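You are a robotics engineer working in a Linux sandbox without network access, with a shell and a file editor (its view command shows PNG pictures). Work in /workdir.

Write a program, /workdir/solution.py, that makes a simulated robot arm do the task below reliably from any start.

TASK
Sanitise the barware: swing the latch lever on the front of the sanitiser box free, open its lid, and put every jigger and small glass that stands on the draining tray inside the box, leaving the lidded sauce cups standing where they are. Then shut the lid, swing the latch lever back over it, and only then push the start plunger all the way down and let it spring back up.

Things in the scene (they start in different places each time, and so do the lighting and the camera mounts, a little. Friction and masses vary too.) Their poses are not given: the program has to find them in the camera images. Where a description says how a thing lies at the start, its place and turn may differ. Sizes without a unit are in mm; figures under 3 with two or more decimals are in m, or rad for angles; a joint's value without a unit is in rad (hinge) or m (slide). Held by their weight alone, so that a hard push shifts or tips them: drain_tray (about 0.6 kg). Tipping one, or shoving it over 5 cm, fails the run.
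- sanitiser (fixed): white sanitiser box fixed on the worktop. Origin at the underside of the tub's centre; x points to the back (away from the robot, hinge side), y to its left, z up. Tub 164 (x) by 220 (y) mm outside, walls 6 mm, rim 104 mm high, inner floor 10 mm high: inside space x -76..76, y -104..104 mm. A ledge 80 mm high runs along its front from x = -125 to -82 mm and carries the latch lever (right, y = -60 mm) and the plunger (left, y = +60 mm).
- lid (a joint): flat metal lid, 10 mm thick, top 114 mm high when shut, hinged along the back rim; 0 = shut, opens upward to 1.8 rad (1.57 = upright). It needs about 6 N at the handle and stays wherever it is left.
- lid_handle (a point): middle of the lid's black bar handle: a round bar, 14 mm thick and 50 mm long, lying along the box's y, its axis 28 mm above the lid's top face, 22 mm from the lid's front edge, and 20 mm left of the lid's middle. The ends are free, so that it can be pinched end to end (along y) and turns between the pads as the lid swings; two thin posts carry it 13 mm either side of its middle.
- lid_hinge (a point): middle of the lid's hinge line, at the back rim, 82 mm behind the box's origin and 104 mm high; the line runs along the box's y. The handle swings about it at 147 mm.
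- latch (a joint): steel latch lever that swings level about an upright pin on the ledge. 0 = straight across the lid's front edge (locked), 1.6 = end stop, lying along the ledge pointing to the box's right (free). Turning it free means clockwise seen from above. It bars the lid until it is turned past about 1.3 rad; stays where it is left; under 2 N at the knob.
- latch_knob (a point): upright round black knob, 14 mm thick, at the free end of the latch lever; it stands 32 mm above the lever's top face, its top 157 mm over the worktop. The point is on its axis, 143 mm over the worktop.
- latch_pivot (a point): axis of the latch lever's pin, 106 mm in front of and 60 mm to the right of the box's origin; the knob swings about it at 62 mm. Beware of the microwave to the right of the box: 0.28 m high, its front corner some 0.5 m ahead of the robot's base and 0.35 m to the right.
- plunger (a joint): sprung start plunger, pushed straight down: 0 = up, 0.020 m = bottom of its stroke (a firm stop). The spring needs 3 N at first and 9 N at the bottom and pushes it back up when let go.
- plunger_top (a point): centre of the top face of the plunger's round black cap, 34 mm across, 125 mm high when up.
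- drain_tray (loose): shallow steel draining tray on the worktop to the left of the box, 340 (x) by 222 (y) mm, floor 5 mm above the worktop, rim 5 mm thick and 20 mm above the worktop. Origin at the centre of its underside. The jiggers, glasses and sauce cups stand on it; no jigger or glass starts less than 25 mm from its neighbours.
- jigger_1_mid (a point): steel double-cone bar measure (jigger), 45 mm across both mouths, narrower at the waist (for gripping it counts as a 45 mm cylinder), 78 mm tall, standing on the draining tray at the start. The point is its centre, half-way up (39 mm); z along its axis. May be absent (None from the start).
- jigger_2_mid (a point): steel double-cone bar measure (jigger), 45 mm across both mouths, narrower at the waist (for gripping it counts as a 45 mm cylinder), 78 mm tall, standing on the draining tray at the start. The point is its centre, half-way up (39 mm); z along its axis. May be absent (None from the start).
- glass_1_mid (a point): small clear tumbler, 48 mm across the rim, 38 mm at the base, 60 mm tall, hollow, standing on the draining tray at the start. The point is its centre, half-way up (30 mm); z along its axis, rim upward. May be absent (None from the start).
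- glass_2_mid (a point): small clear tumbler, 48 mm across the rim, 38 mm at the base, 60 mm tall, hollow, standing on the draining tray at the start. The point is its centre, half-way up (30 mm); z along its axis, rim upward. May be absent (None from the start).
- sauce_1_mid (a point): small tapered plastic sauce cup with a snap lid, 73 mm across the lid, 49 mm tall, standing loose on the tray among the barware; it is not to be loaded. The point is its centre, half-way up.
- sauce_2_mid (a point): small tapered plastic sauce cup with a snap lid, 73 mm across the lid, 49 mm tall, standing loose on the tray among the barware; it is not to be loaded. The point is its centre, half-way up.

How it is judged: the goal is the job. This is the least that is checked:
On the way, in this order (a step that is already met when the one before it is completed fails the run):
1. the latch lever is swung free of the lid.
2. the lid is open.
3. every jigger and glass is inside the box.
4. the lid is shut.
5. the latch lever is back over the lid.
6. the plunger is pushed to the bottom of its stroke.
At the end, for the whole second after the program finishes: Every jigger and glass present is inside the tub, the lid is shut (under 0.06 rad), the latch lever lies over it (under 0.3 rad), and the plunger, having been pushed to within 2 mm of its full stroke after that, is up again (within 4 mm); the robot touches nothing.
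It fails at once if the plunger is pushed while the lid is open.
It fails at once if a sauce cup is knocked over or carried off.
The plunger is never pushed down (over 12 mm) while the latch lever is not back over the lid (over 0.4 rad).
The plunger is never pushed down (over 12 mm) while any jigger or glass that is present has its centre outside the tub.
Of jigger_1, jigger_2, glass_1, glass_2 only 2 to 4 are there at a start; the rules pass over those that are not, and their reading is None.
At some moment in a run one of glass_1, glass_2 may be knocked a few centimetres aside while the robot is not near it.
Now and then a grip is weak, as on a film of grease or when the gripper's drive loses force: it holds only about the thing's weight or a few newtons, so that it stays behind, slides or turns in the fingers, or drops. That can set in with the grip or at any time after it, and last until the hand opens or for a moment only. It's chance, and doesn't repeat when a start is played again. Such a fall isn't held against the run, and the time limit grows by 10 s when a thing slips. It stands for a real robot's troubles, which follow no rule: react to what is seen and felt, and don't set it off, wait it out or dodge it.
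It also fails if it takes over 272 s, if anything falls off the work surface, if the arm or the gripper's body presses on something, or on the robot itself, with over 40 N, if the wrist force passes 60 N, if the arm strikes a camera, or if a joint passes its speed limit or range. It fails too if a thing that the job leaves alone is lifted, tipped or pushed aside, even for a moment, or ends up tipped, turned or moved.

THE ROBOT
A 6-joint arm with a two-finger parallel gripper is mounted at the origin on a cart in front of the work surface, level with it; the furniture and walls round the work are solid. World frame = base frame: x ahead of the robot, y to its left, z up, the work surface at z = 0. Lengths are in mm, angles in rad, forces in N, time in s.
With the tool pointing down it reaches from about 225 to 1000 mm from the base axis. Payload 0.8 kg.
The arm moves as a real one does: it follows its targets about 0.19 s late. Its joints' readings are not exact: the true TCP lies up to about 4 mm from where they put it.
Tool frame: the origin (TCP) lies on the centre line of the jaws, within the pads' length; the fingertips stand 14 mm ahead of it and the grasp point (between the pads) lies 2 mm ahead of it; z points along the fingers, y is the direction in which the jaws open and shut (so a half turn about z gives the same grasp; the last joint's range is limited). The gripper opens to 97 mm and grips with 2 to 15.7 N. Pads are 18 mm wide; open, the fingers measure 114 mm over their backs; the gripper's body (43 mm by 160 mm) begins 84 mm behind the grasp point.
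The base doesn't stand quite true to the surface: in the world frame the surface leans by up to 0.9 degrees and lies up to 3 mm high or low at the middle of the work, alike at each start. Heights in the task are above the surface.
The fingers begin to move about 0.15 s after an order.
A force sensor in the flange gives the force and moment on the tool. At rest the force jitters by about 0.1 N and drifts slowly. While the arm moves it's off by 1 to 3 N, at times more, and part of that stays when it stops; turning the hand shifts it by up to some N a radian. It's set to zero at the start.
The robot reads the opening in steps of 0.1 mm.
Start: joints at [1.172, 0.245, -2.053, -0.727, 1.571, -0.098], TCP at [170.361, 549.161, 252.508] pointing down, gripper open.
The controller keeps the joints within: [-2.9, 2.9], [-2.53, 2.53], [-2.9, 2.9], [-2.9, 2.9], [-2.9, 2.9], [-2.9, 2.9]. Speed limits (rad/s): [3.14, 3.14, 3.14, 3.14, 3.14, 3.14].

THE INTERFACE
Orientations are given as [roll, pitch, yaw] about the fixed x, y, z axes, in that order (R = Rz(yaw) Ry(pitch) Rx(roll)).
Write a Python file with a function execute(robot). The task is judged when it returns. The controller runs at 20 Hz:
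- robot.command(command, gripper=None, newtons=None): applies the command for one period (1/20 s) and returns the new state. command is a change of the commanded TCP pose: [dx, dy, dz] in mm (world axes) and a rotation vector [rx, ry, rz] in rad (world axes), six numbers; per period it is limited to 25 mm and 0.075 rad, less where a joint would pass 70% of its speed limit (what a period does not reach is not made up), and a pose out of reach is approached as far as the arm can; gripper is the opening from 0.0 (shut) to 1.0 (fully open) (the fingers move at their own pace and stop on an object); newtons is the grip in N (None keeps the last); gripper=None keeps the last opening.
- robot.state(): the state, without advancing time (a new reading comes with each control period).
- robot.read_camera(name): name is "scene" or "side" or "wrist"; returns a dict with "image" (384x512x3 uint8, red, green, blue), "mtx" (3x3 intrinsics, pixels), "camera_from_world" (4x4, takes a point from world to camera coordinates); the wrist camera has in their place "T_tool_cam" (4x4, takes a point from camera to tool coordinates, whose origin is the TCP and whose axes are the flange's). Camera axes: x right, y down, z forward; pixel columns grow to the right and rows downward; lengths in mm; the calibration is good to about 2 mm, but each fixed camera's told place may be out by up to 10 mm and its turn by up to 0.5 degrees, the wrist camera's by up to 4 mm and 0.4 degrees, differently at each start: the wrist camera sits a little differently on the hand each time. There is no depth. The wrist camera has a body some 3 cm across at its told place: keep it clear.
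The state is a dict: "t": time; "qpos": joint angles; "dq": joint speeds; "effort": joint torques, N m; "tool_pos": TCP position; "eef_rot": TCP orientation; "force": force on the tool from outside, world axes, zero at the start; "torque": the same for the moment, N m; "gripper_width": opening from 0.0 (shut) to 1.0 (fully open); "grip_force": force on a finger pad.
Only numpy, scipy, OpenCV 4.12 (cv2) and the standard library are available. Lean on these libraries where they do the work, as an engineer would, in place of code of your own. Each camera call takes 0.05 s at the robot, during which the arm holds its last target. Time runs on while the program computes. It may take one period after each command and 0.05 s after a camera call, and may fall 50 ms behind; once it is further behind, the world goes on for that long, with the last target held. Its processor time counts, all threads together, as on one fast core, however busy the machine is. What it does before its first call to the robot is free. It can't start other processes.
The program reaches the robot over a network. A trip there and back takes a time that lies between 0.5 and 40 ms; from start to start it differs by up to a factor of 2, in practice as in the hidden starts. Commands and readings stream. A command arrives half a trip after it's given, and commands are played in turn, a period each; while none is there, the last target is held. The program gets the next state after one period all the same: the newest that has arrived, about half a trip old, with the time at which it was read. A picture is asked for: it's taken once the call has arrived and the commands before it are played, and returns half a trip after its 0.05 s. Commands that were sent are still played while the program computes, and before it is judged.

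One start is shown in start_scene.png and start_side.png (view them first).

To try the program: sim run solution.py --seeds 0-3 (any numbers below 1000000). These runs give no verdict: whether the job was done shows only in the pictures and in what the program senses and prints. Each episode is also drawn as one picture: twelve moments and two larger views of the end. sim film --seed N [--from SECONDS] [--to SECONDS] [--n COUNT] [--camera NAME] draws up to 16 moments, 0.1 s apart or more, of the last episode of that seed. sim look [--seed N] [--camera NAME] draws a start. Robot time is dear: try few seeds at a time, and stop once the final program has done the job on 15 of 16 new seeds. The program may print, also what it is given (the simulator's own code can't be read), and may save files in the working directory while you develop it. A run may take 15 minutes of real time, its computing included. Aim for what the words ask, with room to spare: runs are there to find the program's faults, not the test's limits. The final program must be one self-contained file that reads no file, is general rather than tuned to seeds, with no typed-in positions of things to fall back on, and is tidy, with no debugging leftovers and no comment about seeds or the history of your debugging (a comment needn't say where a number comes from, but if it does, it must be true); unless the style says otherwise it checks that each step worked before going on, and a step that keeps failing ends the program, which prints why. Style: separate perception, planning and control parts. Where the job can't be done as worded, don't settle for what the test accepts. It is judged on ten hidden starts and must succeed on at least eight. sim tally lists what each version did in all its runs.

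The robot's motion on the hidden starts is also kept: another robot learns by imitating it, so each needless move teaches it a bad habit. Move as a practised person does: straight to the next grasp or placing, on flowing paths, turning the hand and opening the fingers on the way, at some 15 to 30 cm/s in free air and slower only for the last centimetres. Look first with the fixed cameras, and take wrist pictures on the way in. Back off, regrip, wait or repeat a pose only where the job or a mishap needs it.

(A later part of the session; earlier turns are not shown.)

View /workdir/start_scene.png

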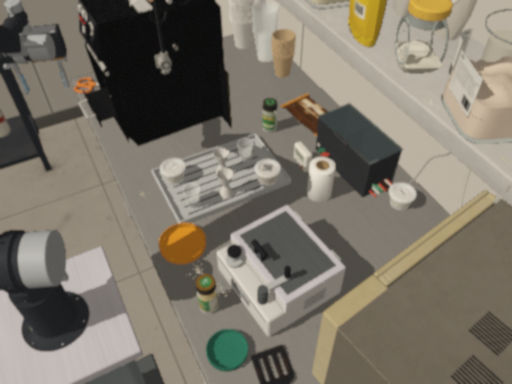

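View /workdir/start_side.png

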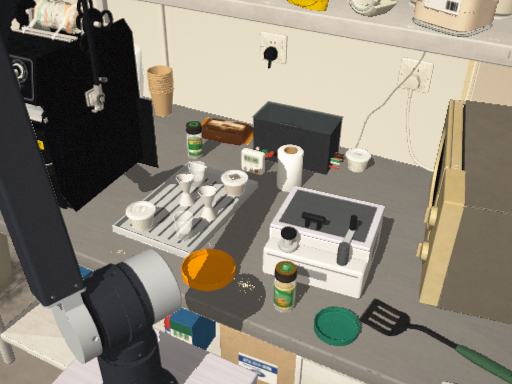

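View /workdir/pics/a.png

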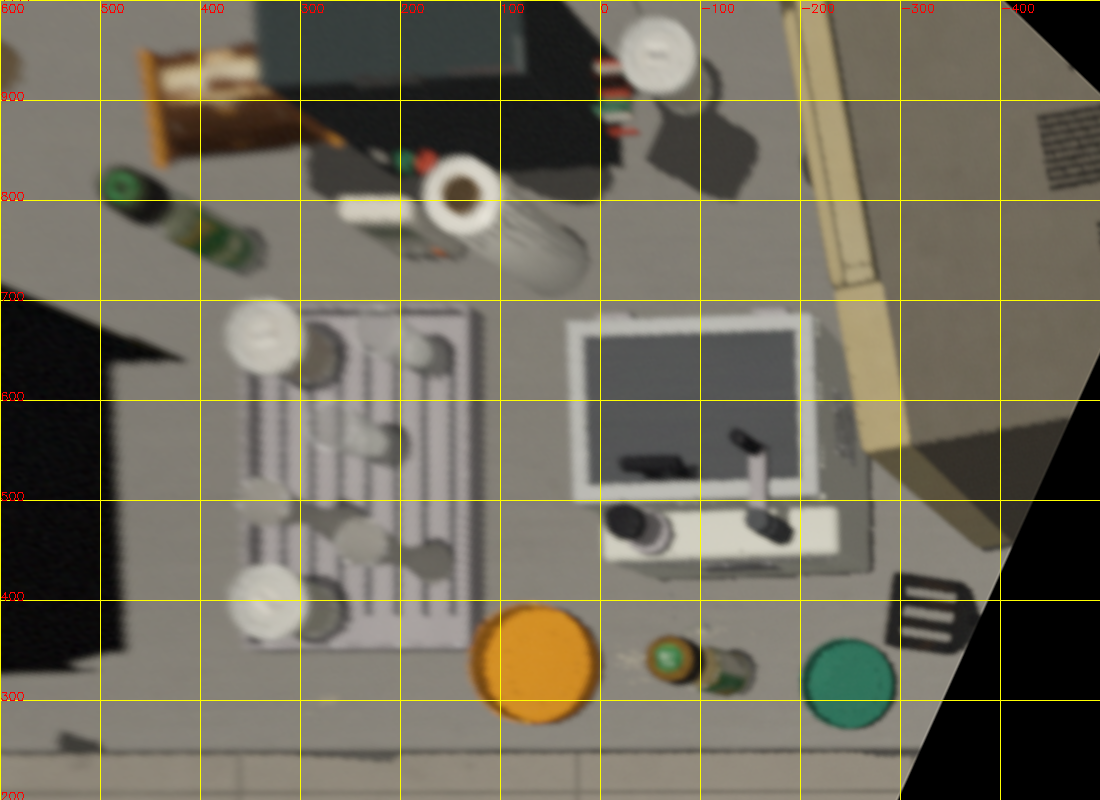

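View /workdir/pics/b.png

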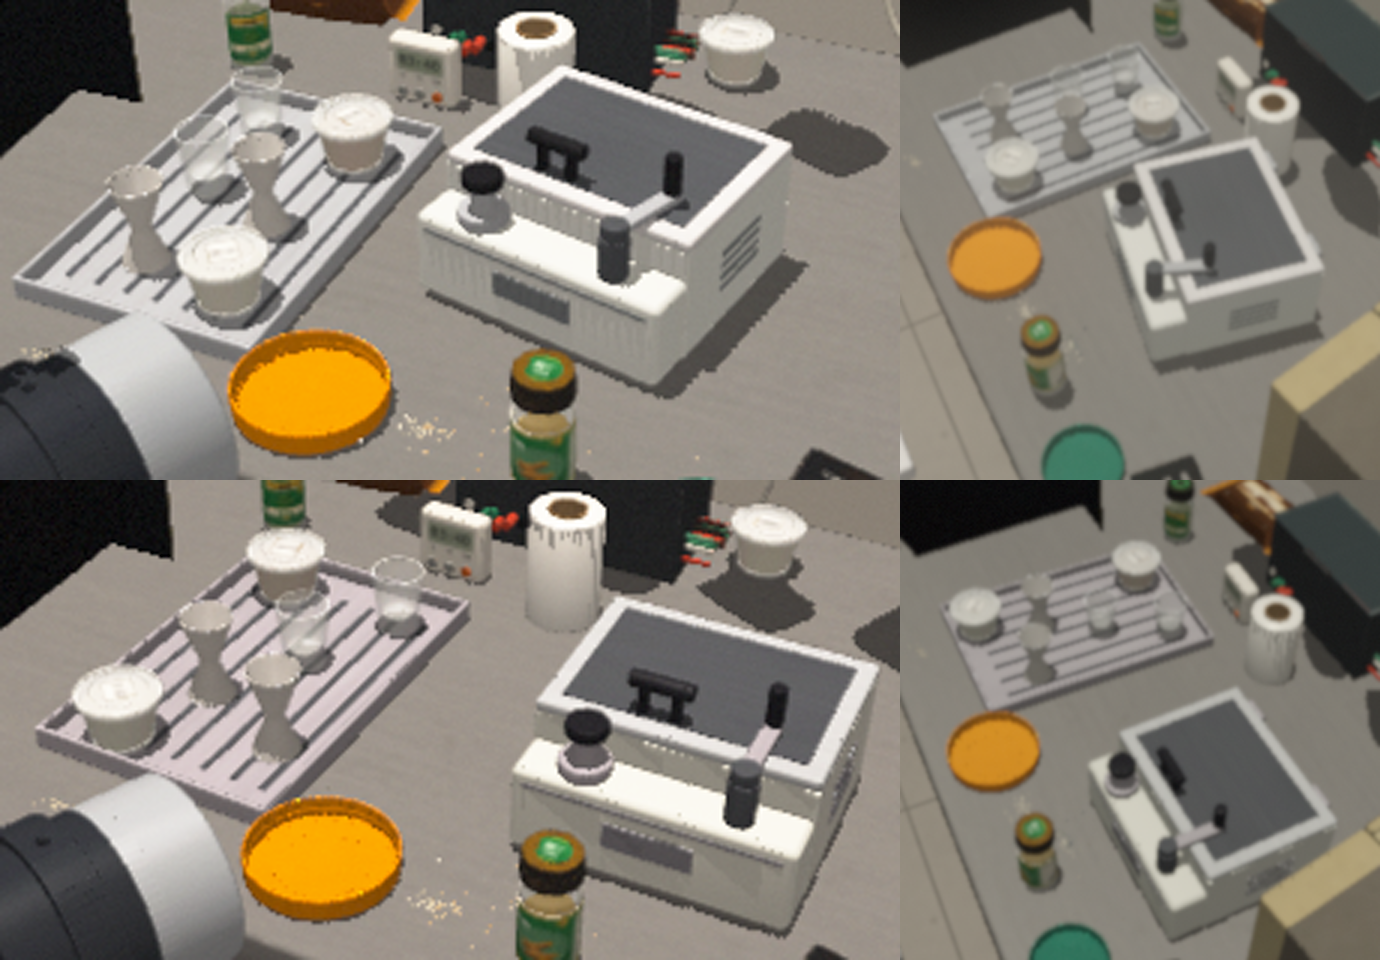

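```bash
cd /workdir; cat > dev/survey.py <<'E'
import numpy as np, pickle, glob
from scipy.spatial.transform import Rotation as Ro
def execute(robot):
    s=robot.state(); cur=[s['tool_pos'].copy(),Ro.from_euler('xyz',s['eef_rot'])]
    log=[];pics=[]
    def snap(n,tag):
        a=robot.state();c=robot.read_camera(n);b=robot.state();c.update(name=n,tag=tag,before=a,after=b,k=len(log));pics.append(c)
    def go(p,yaw,pitch=0,T=2,g=None,shots=()):
        R=Ro.from_euler('xyz',[np.pi,pitch,yaw]);dp=np.array(p)-cur[0];dr=(R*cur[1].inv()).as_rotvec()
        u=np.linspace(0,1,int(T*20)+1);u=np.diff(u*u*(3-2*u))
        for i,d in enumerate(u):
            s=robot.command(np.r_[dp*d,dr*d],g);cur[0]=cur[0]+dp*d;log.append((cur[0].copy(),s))
            if i in shots: snap('wrist','mv')
        cur[1]=R
    def wait(n=10,g=None):
        for i in range(n): log.append((cur[0].copy(),robot.command(np.zeros(6),g)))
    for n in('scene','side','wrist'):snap(n,'start')
    go([230,330,270],.8,T=1.3)
    go([480,240,270],0,-.25,T=1.6);wait();snap('wrist','t0');snap('scene','t0');snap('side','t0')
    go([520,220,170],0,-.25,T=1);wait();snap('wrist','t1')
    go([540,110,230],0,-.25,T=1);wait();snap('wrist','t2')
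    go([480,-120,250],0,-.25,T=1.6,shots=(14,20,26));wait();snap('wrist','b0');snap('scene','b0');snap('side','b0')
    go([490,-140,215],-.78,-.25,T=1.2,g=.45);wait();snap('wrist','b1');snap('side','b1');snap('scene','b1')
    wait(16,0.);snap('wrist','shut')
    k=len(glob.glob('/workdir/data/s*.pkl'))
    pickle.dump((log,pics),open('/workdir/data/s%d.pkl'%k,'wb'))
E
sim run dev/survey.py --seeds 0-3
cat > dev/v.py <<'E'
import pickle,cv2,numpy as np,sys
o=[]
for i in range(4):
    log,pics=pickle.load(open(f'data/s{i}.pkl','rb'))
    o.append(np.hstack([p['image'][...,::-1] for p in pics if p['name']=='wrist' and p['tag'] in('t0','t1','t2')]))
cv2.imwrite('pics/a.png',np.vstack(o))
im=[p['image'][...,::-1] for p in pics if p['tag'] in('mv','b0','b1','shut') or (p['tag']=='t0' and p['name']!='wrist')]
cv2.imwrite('pics/b.png',np.vstack([np.hstack(im[i:i+3]) for i in(0,3,6,9)]))
E
python3 dev/v.py
```

View /workdir/pics/a.png

View /workdir/pics/b.png

```text
seed 0: ran (13.86 s)
  peaks (forces smoothed over 0.04 s; joint_speed as a share of its limit): {'wrist_N': 0.63, 'joint_speed': 0.31}
seed 1: ran (13.66 s)
  peaks (forces smoothed over 0.04 s; joint_speed as a share of its limit): {'wrist_N': 0.6, 'joint_speed': 0.31}
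seed 2: ran (13.93 s)
  peaks (forces smoothed over 0.04 s; joint_speed as a share of its limit): {'wrist_N': 0.64, 'joint_speed': 0.31}
seed 3: ran (13.67 s)
  peaks (forces smoothed over 0.04 s; joint_speed as a share of its limit): {'wrist_N': 0.6, 'joint_speed': 0.31}
seed 0 drawn, picture: /workdir/pics/film_12_0.png
seed 1 drawn, picture: /workdir/pics/film_12_1.png
seed 2 drawn, picture: /workdir/pics/film_12_2.png
seed 3 drawn, picture: /workdir/pics/film_12_3.png
4 run
```

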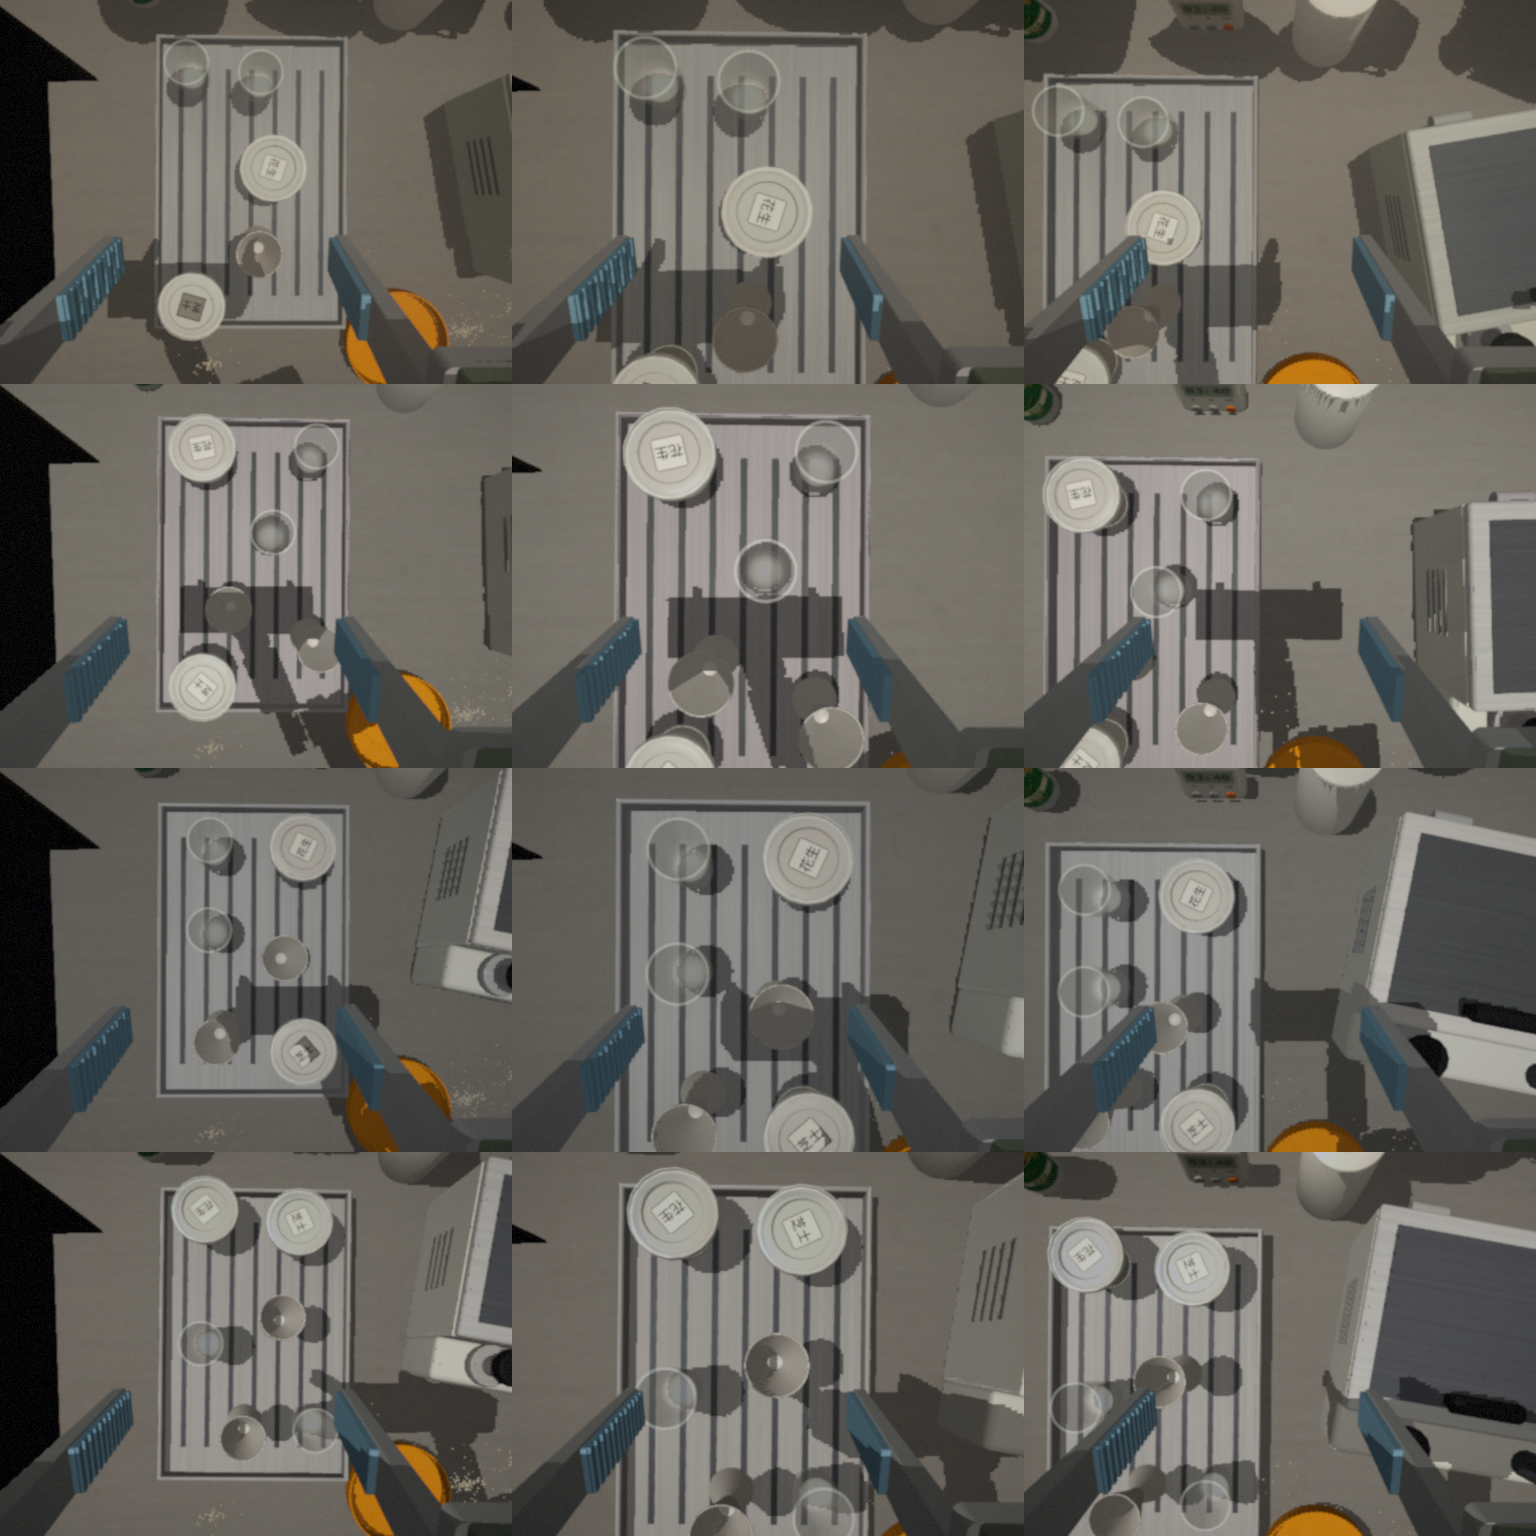

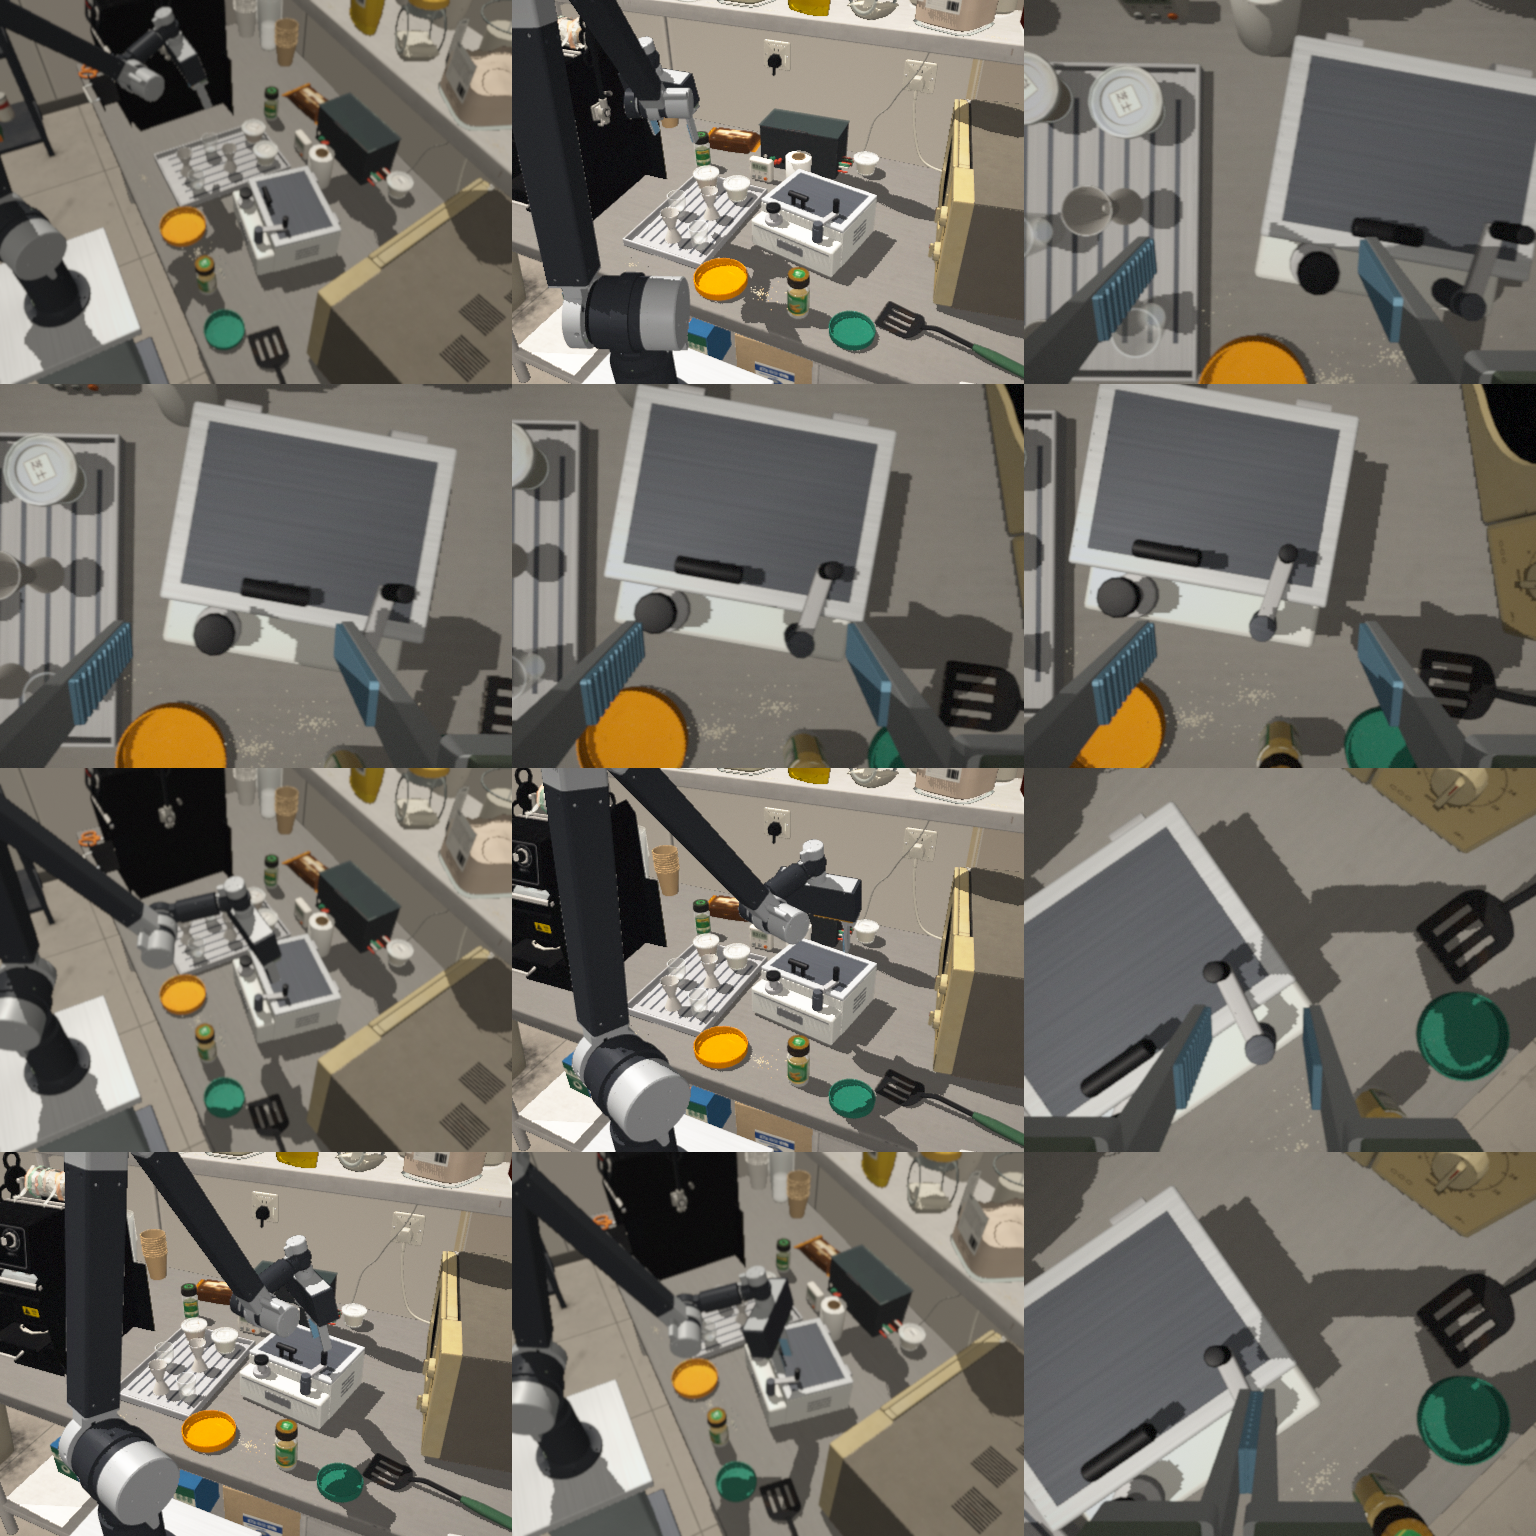

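```bash
cd /workdir; cat > dev/kin.py <<'E'
import pickle,cv2,numpy as np
from scipy.spatial.transform import Rotation as Ro
np.set_printoptions(precision=3,suppress=True,linewidth=170)
log,pics=pickle.load(open('data/s3.pkl','rb'))
for i in list(range(0,len(log)-18,6))+list(range(len(log)-18,len(log))):
    c,s=log[i];print(i,round(s['t'],3),c,s['tool_pos']-c,s['qpos'],s['force'],round(s['gripper_width'],3),round(s['grip_force'],1))
for p in pics: print(p['name'],p['tag'],p['before']['t'],p['after']['t'],log[min(p['k'],len(log)-1)][1]['t'],list(p.keys())[:4])
Q=np.array([s['qpos'] for c,s in log]);P=np.array([s['tool_pos'] for c,s in log]);R=Ro.from_euler('xyz',[s['eef_rot'] for c,s in log])
Z=Ro.from_euler('z',-Q[:,:1]);L=Z.apply(P);T=(Z*R).as_matrix()
for i in(0,70,130,230):print(Q[i],L[i],T[i][:,2])
import itertools
for s3,s4 in itertools.product((1,-1),(1,-1)):
    a=Q[:,1];b=a+s3*Q[:,2];c=b+s4*Q[:,3]
    for sg in(1,-1):
        A=np.stack([np.ones(len(a)),np.exp(1j*sg*a),np.exp(1j*sg*b),np.exp(1j*sg*c)],1);y=L[:,0]+1j*L[:,2]
        x=np.linalg.lstsq(A,y,rcond=None)[0];print(s3,s4,sg,x,abs(A@x-y).max())
p=[p for p in pics if p['name']=='wrist']
cv2.imwrite('pics/a.png',np.vstack([cv2.resize(q['image'][210:,:,::-1],None,fx=3,fy=3,interpolation=cv2.INTER_CUBIC) for q in (p[0],p[-2],p[-1])]))
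E
python3 dev/kin.py
```

View /workdir/pics/a.png

View /workdir/pics/film_12_1.png

```text
0 0.3 [170.415 547.802 251.822] [-0.244  0.937 -0.089] [ 1.172  0.246 -2.053 -0.726  1.571 -0.098] [ 0.144 -0.207  0.018] 1.0 0.0
6 0.6 [180.834 509.717 255.001] [-8.545 34.206 -1.656] [ 1.165  0.236 -2.063 -0.729  1.571 -0.09 ] [-0.041  0.802 -0.562] 1.0 0.0
12 0.9 [200.078 439.374 260.872] [-14.025  54.006  -3.221] [ 1.103  0.153 -2.158 -0.74   1.571 -0.047] [-0.152 -0.483  0.045] 1.0 0.0
18 1.2 [219.322 369.03  266.743] [-12.884  53.291  -2.187] [ 0.996  0.031 -2.277 -0.742  1.571 -0.001] [-1.285  0.006 -0.304] 1.0 0.0
24 1.5 [229.741 330.946 269.921] [-6.032 27.762  0.204] [ 0.879 -0.079 -2.365 -0.723  1.571  0.019] [ 0.095 -1.562 -0.846] 1.0 0.0
30 1.8 [246.403 324.095 270.   ] [-14.932   8.007   1.258] [ 0.822 -0.121 -2.397 -0.71   1.571  0.023] [-1.268 -0.911 -0.151] 1.0 0.0
36 2.1 [298.314 305.407 270.   ] [-39.775  14.669   3.039] [ 0.759 -0.113 -2.399 -0.75   1.559  0.051] [-1.08  -0.809 -0.453] 1.0 0.0
42 2.4 [366.703 280.787 270.   ] [-54.69   16.565  -1.482] [ 0.645 -0.063 -2.394 -0.838  1.538  0.117] [-2.092 -0.608  0.507] 1.0 0.0
48 2.7 [431.797 257.353 270.   ] [-51.729  15.874  -1.23 ] [ 0.526  0.014 -2.357 -0.943  1.514  0.214] [-1.971 -1.809  0.22 ] 1.0 0.0
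54 3.0 [473.82  242.225 270.   ] [-33.76    9.274  -1.222] [ 0.439  0.093 -2.306 -1.024  1.491  0.315] [-1.869 -1.82   0.83 ] 1.0 0.0
60 3.3 [480. 240. 270.] [-4.816  1.294  0.063] [ 0.399  0.141 -2.265 -1.063  1.477  0.374] [-1.705 -1.868  0.252] 1.0 0.0
66 3.6 [480. 240. 270.] [-0.323  0.497  0.769] [ 0.395  0.147 -2.259 -1.068  1.475  0.383] [-1.902 -1.648  0.537] 1.0 0.0
72 4.167 [486.25  236.875 254.375] [-4.927  3.453 15.669] [ 0.393  0.151 -2.258 -1.074  1.475  0.383] [-3.331 -1.631  0.583] 1.0 0.0
78 4.467 [502.99  228.505 212.525] [-8.675  7.644 35.401] [ 0.376  0.214 -2.264 -1.15   1.477  0.367] [-2.564 -0.357  0.312] 1.0 0.0
84 4.767 [517.57  221.215 176.075] [-6.652  6.401 28.973] [ 0.349  0.325 -2.275 -1.272  1.483  0.341] [-1.313 -0.933 -0.278] 1.0 0.0
90 5.067 [520. 220. 170.] [0.369 1.359 4.763] [ 0.331  0.403 -2.278 -1.35   1.488  0.323] [-2.404 -1.556 -0.551] 1.0 0.0
96 5.367 [520. 220. 170.] [0.572 0.601 1.616] [ 0.329  0.41  -2.28  -1.36   1.49   0.32 ] [-2.441 -1.165  0.363] 1.0 0.0
102 5.758 [523.125 202.812 179.375] [-2.485 16.076 -8.559] [ 0.326  0.411 -2.282 -1.361  1.491  0.315] [-2.105 -1.131  0.901] 1.0 0.0
108 6.058 [531.495 156.777 204.485] [ -5.981  34.646 -20.124] [ 0.272  0.371 -2.288 -1.328  1.504  0.263] [-2.446 -1.144  0.375] 1.0 0.0
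114 6.358 [538.785 116.682 226.355] [ -5.355  28.238 -15.441] [ 0.179  0.3   -2.289 -1.266  1.526  0.174] [-2.919 -0.538 -0.939] 1.0 0.0
120 6.658 [540. 110. 230.] [-2.546  3.812 -3.104] [ 0.116  0.259 -2.285 -1.219  1.541  0.114] [-2.418 -1.748 -0.504] 1.0 0.0
126 6.958 [540. 110. 230.] [-0.346  0.683  0.003] [ 0.109  0.254 -2.279 -1.212  1.544  0.106] [-1.592 -0.605 -0.312] 1.0 0.0
132 7.35 [536.063  94.909 231.312] [ 4.284 14.271 -0.13 ] [ 0.106  0.253 -2.279 -1.212  1.544  0.102] [-2.735  0.007 -0.592] 1.0 0.0
138 7.65 [523.605  47.151 235.465] [11.422 36.752 -1.111] [ 0.056  0.23  -2.3   -1.213  1.557  0.053] [-2.212 -1.322 -0.575] 1.0 0.0
144 8.042 [507.191 -15.767 240.936] [10.139 31.947 -0.331] [-0.086  0.177 -2.352 -1.214  1.591 -0.081] [-1.958 -0.14  -0.033] 1.0 0.0
150 8.442 [491.569 -75.654 246.144] [ 8.585 27.976 -0.531] [-0.23   0.137 -2.379 -1.194  1.627 -0.221] [-0.658 -2.104 -0.479] 1.0 0.0
156 8.833 [ 481.483 -114.315  249.506] [ 5.089 16.729 -0.13 ] [-0.346  0.115 -2.385 -1.169  1.655 -0.334] [-2.145 -1.816  0.663] 1.0 0.0
162 9.133 [ 480. -120.  250.] [0.737 3.643 0.174] [-0.39   0.109 -2.385 -1.157  1.665 -0.378] [-2.186 -1.834 -0.671] 1.0 0.0
168 9.433 [ 480. -120.  250.] [-0.252  0.857  0.208] [-0.397  0.108 -2.385 -1.154  1.667 -0.386] [-1.942 -0.832 -0.181] 1.0 0.0
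174 10.008 [ 481.121 -122.242  246.076] [-1.44   2.934  4.141] [-0.397  0.108 -2.385 -1.154  1.667 -0.378] [-2.201 -1.167  0.233] 0.958 0.0
180 10.308 [ 484.376 -128.753  234.682] [-1.558  1.641 15.313] [-0.395  0.122 -2.385 -1.192  1.631 -0.23 ] [-1.54  -1.312 -0.432] 0.518 0.0
186 10.608 [ 487.944 -135.888  222.195] [-1.919  1.712 15.499] [-0.378  0.163 -2.386 -1.239  1.561  0.042] [-2.457 -1.267 -0.52 ] 0.45 0.0
192 10.908 [ 489.949 -139.899  215.177] [-4.511  0.782  7.579] [-0.362  0.201 -2.386 -1.257  1.496  0.302] [-2.834 -1.228  0.31 ] 0.45 0.0
198 11.208 [ 490. -140.  215.] [-2.462 -1.386  2.724] [-0.354  0.217 -2.38  -1.258  1.47   0.41 ] [-3.152 -0.718  0.8  ] 0.45 0.0
202 11.408 [ 490. -140.  215.] [-0.67  -0.289  1.387] [-0.35   0.223 -2.377 -1.259  1.467  0.419] [-3.606 -0.706  0.788] 0.45 0.0
203 11.458 [ 490. -140.  215.] [-0.483 -0.017  1.122] [-0.349  0.224 -2.376 -1.259  1.467  0.419] [-3.88  -0.611  0.491] 0.45 0.0
204 11.775 [ 490. -140.  215.] [0.123 0.478 0.755] [-0.348  0.225 -2.376 -1.26   1.466  0.42 ] [-3.452 -0.653  0.233] 0.45 0.0
205 11.825 [ 490. -140.  215.] [0.142 0.518 0.757] [-0.348  0.225 -2.376 -1.26   1.466  0.42 ] [-3.474 -1.036  0.307] 0.45 0.0
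206 11.875 [ 490. -140.  215.] [0.174 0.496 0.778] [-0.348  0.225 -2.376 -1.26   1.466  0.42 ] [-3.14  -0.801  0.34 ] 0.45 0.0
207 11.925 [ 490. -140.  215.] [0.199 0.493 0.778] [-0.348  0.225 -2.376 -1.26   1.466  0.42 ] [-3.319 -1.033  0.353] 0.448 0.0
208 11.975 [ 490. -140.  215.] [0.186 0.486 0.751] [-0.348  0.225 -2.376 -1.26   1.466  0.42 ] [-3.003 -0.942  0.355] 0.408 0.0
209 12.025 [ 490. -140.  215.] [0.213 0.508 0.774] [-0.348  0.225 -2.375 -1.26   1.466  0.42 ] [-3.286 -0.875  0.204] 0.344 0.0
210 12.075 [ 490. -140.  215.] [0.205 0.492 0.742] [-0.348  0.225 -2.375 -1.26   1.466  0.42 ] [-3.369 -1.01  -0.011] 0.272 0.0
211 12.125 [ 490. -140.  215.] [0.205 0.49  0.735] [-0.348  0.225 -2.376 -1.26   1.466  0.42 ] [-3.257 -1.016  0.309] 0.197 0.0
212 12.175 [ 490. -140.  215.] [0.228 0.496 0.766] [-0.348  0.225 -2.375 -1.26   1.466  0.42 ] [-3.214 -0.673  0.208] 0.12 0.0
213 12.225 [ 490. -140.  215.] [0.213 0.491 0.755] [-0.348  0.225 -2.375 -1.26   1.466  0.42 ] [-3.249 -1.004 -0.075] 0.049 0.0
214 12.275 [ 490. -140.  215.] [0.23  0.482 0.79 ] [-0.348  0.225 -2.375 -1.26   1.466  0.42 ] [-3.468 -1.017  0.258] 0.017 0.0
215 12.325 [ 490. -140.  215.] [0.207 0.516 0.738] [-0.348  0.225 -2.376 -1.26   1.466  0.42 ] [-3.367 -0.972  0.101] 0.006 0.0
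216 12.375 [ 490. -140.  215.] [0.189 0.477 0.725] [-0.348  0.225 -2.376 -1.26   1.466  0.42 ] [-3.184 -0.741  0.082] 0.005 0.0
217 12.425 [ 490. -140.  215.] [0.224 0.507 0.746] [-0.348  0.225 -2.375 -1.26   1.466  0.42 ] [-3.119 -0.606 -0.055] 0.005 0.0
218 12.475 [ 490. -140.  215.] [0.243 0.483 0.787] [-0.348  0.225 -2.375 -1.26   1.466  0.42 ] [-3.437 -0.872  0.146] 0.005 0.0
219 12.525 [ 490. -140.  215.] [0.237 0.505 0.793] [-0.348  0.225 -2.375 -1.26   1.466  0.42 ] [-3.125 -1.066  0.368] 0.005 0.0
scene start 0.0 0.075 0.3 ['image', 'mtx', 'camera_from_world', 'name']
side start 0.075 0.1583 0.3 ['image', 'mtx', 'camera_from_world', 'name']
wrist start 0.1583 0.25 0.3 ['image', 'mtx', 'T_tool_cam', 'name']
wrist t0 3.65 3.7417 3.9667 ['image', 'mtx', 'T_tool_cam', 'name']
scene t0 3.7417 3.8333 3.9667 ['image', 'mtx', 'camera_from_world', 'name']
side t0 3.8333 3.9167 3.9667 ['image', 'mtx', 'camera_from_world', 'name']
wrist t1 5.4167 5.5083 5.5583 ['image', 'mtx', 'T_tool_cam', 'name']
wrist t2 7.0083 7.1 7.15 ['image', 'mtx', 'T_tool_cam', 'name']
wrist mv 7.85 7.9417 7.9917 ['image', 'mtx', 'T_tool_cam', 'name']
wrist mv 8.2417 8.3417 8.3917 ['image', 'mtx', 'T_tool_cam', 'name']
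wrist mv 8.6417 8.7333 8.7833 ['image', 'mtx', 'T_tool_cam', 'name']
wrist b0 9.4833 9.5833 9.8083 ['image', 'mtx', 'T_tool_cam', 'name']
scene b0 9.5833 9.6667 9.8083 ['image', 'mtx', 'camera_from_world', 'name']
side b0 9.6667 9.7583 9.8083 ['image', 'mtx', 'camera_from_world', 'name']
wrist b1 11.4583 11.55 11.775 ['image', 'mtx', 'T_tool_cam', 'name']
side b1 11.55 11.6417 11.775 ['image', 'mtx', 'camera_from_world', 'name']
scene b1 11.6417 11.725 11.775 ['image', 'mtx', 'camera_from_world', 'name']
wrist shut 12.525 12.6167 12.525 ['image', 'mtx', 'T_tool_cam', 'name']
[ 1.172  0.246 -2.053 -0.726  1.571 -0.098] [571.737  56.477 251.733] [-0.002 -0.    -1.   ]
[ 0.394  0.148 -2.258 -1.069  1.475  0.383] [535.729  37.582 270.757] [ 0.23  -0.096 -0.968]
[ 0.109  0.254 -2.279 -1.212  1.544  0.105] [548.884  51.121 230.609] [ 0.248 -0.027 -0.968]
Traceback (most recent call last):
  File "/workdir/dev/kin.py", line 10, in <module>
    for i in(0,70,130,230):print(Q[i],L[i],T[i][:,2])
                                 ~^^^
IndexError: index 230 is out of bounds for axis 0 with size 220
```

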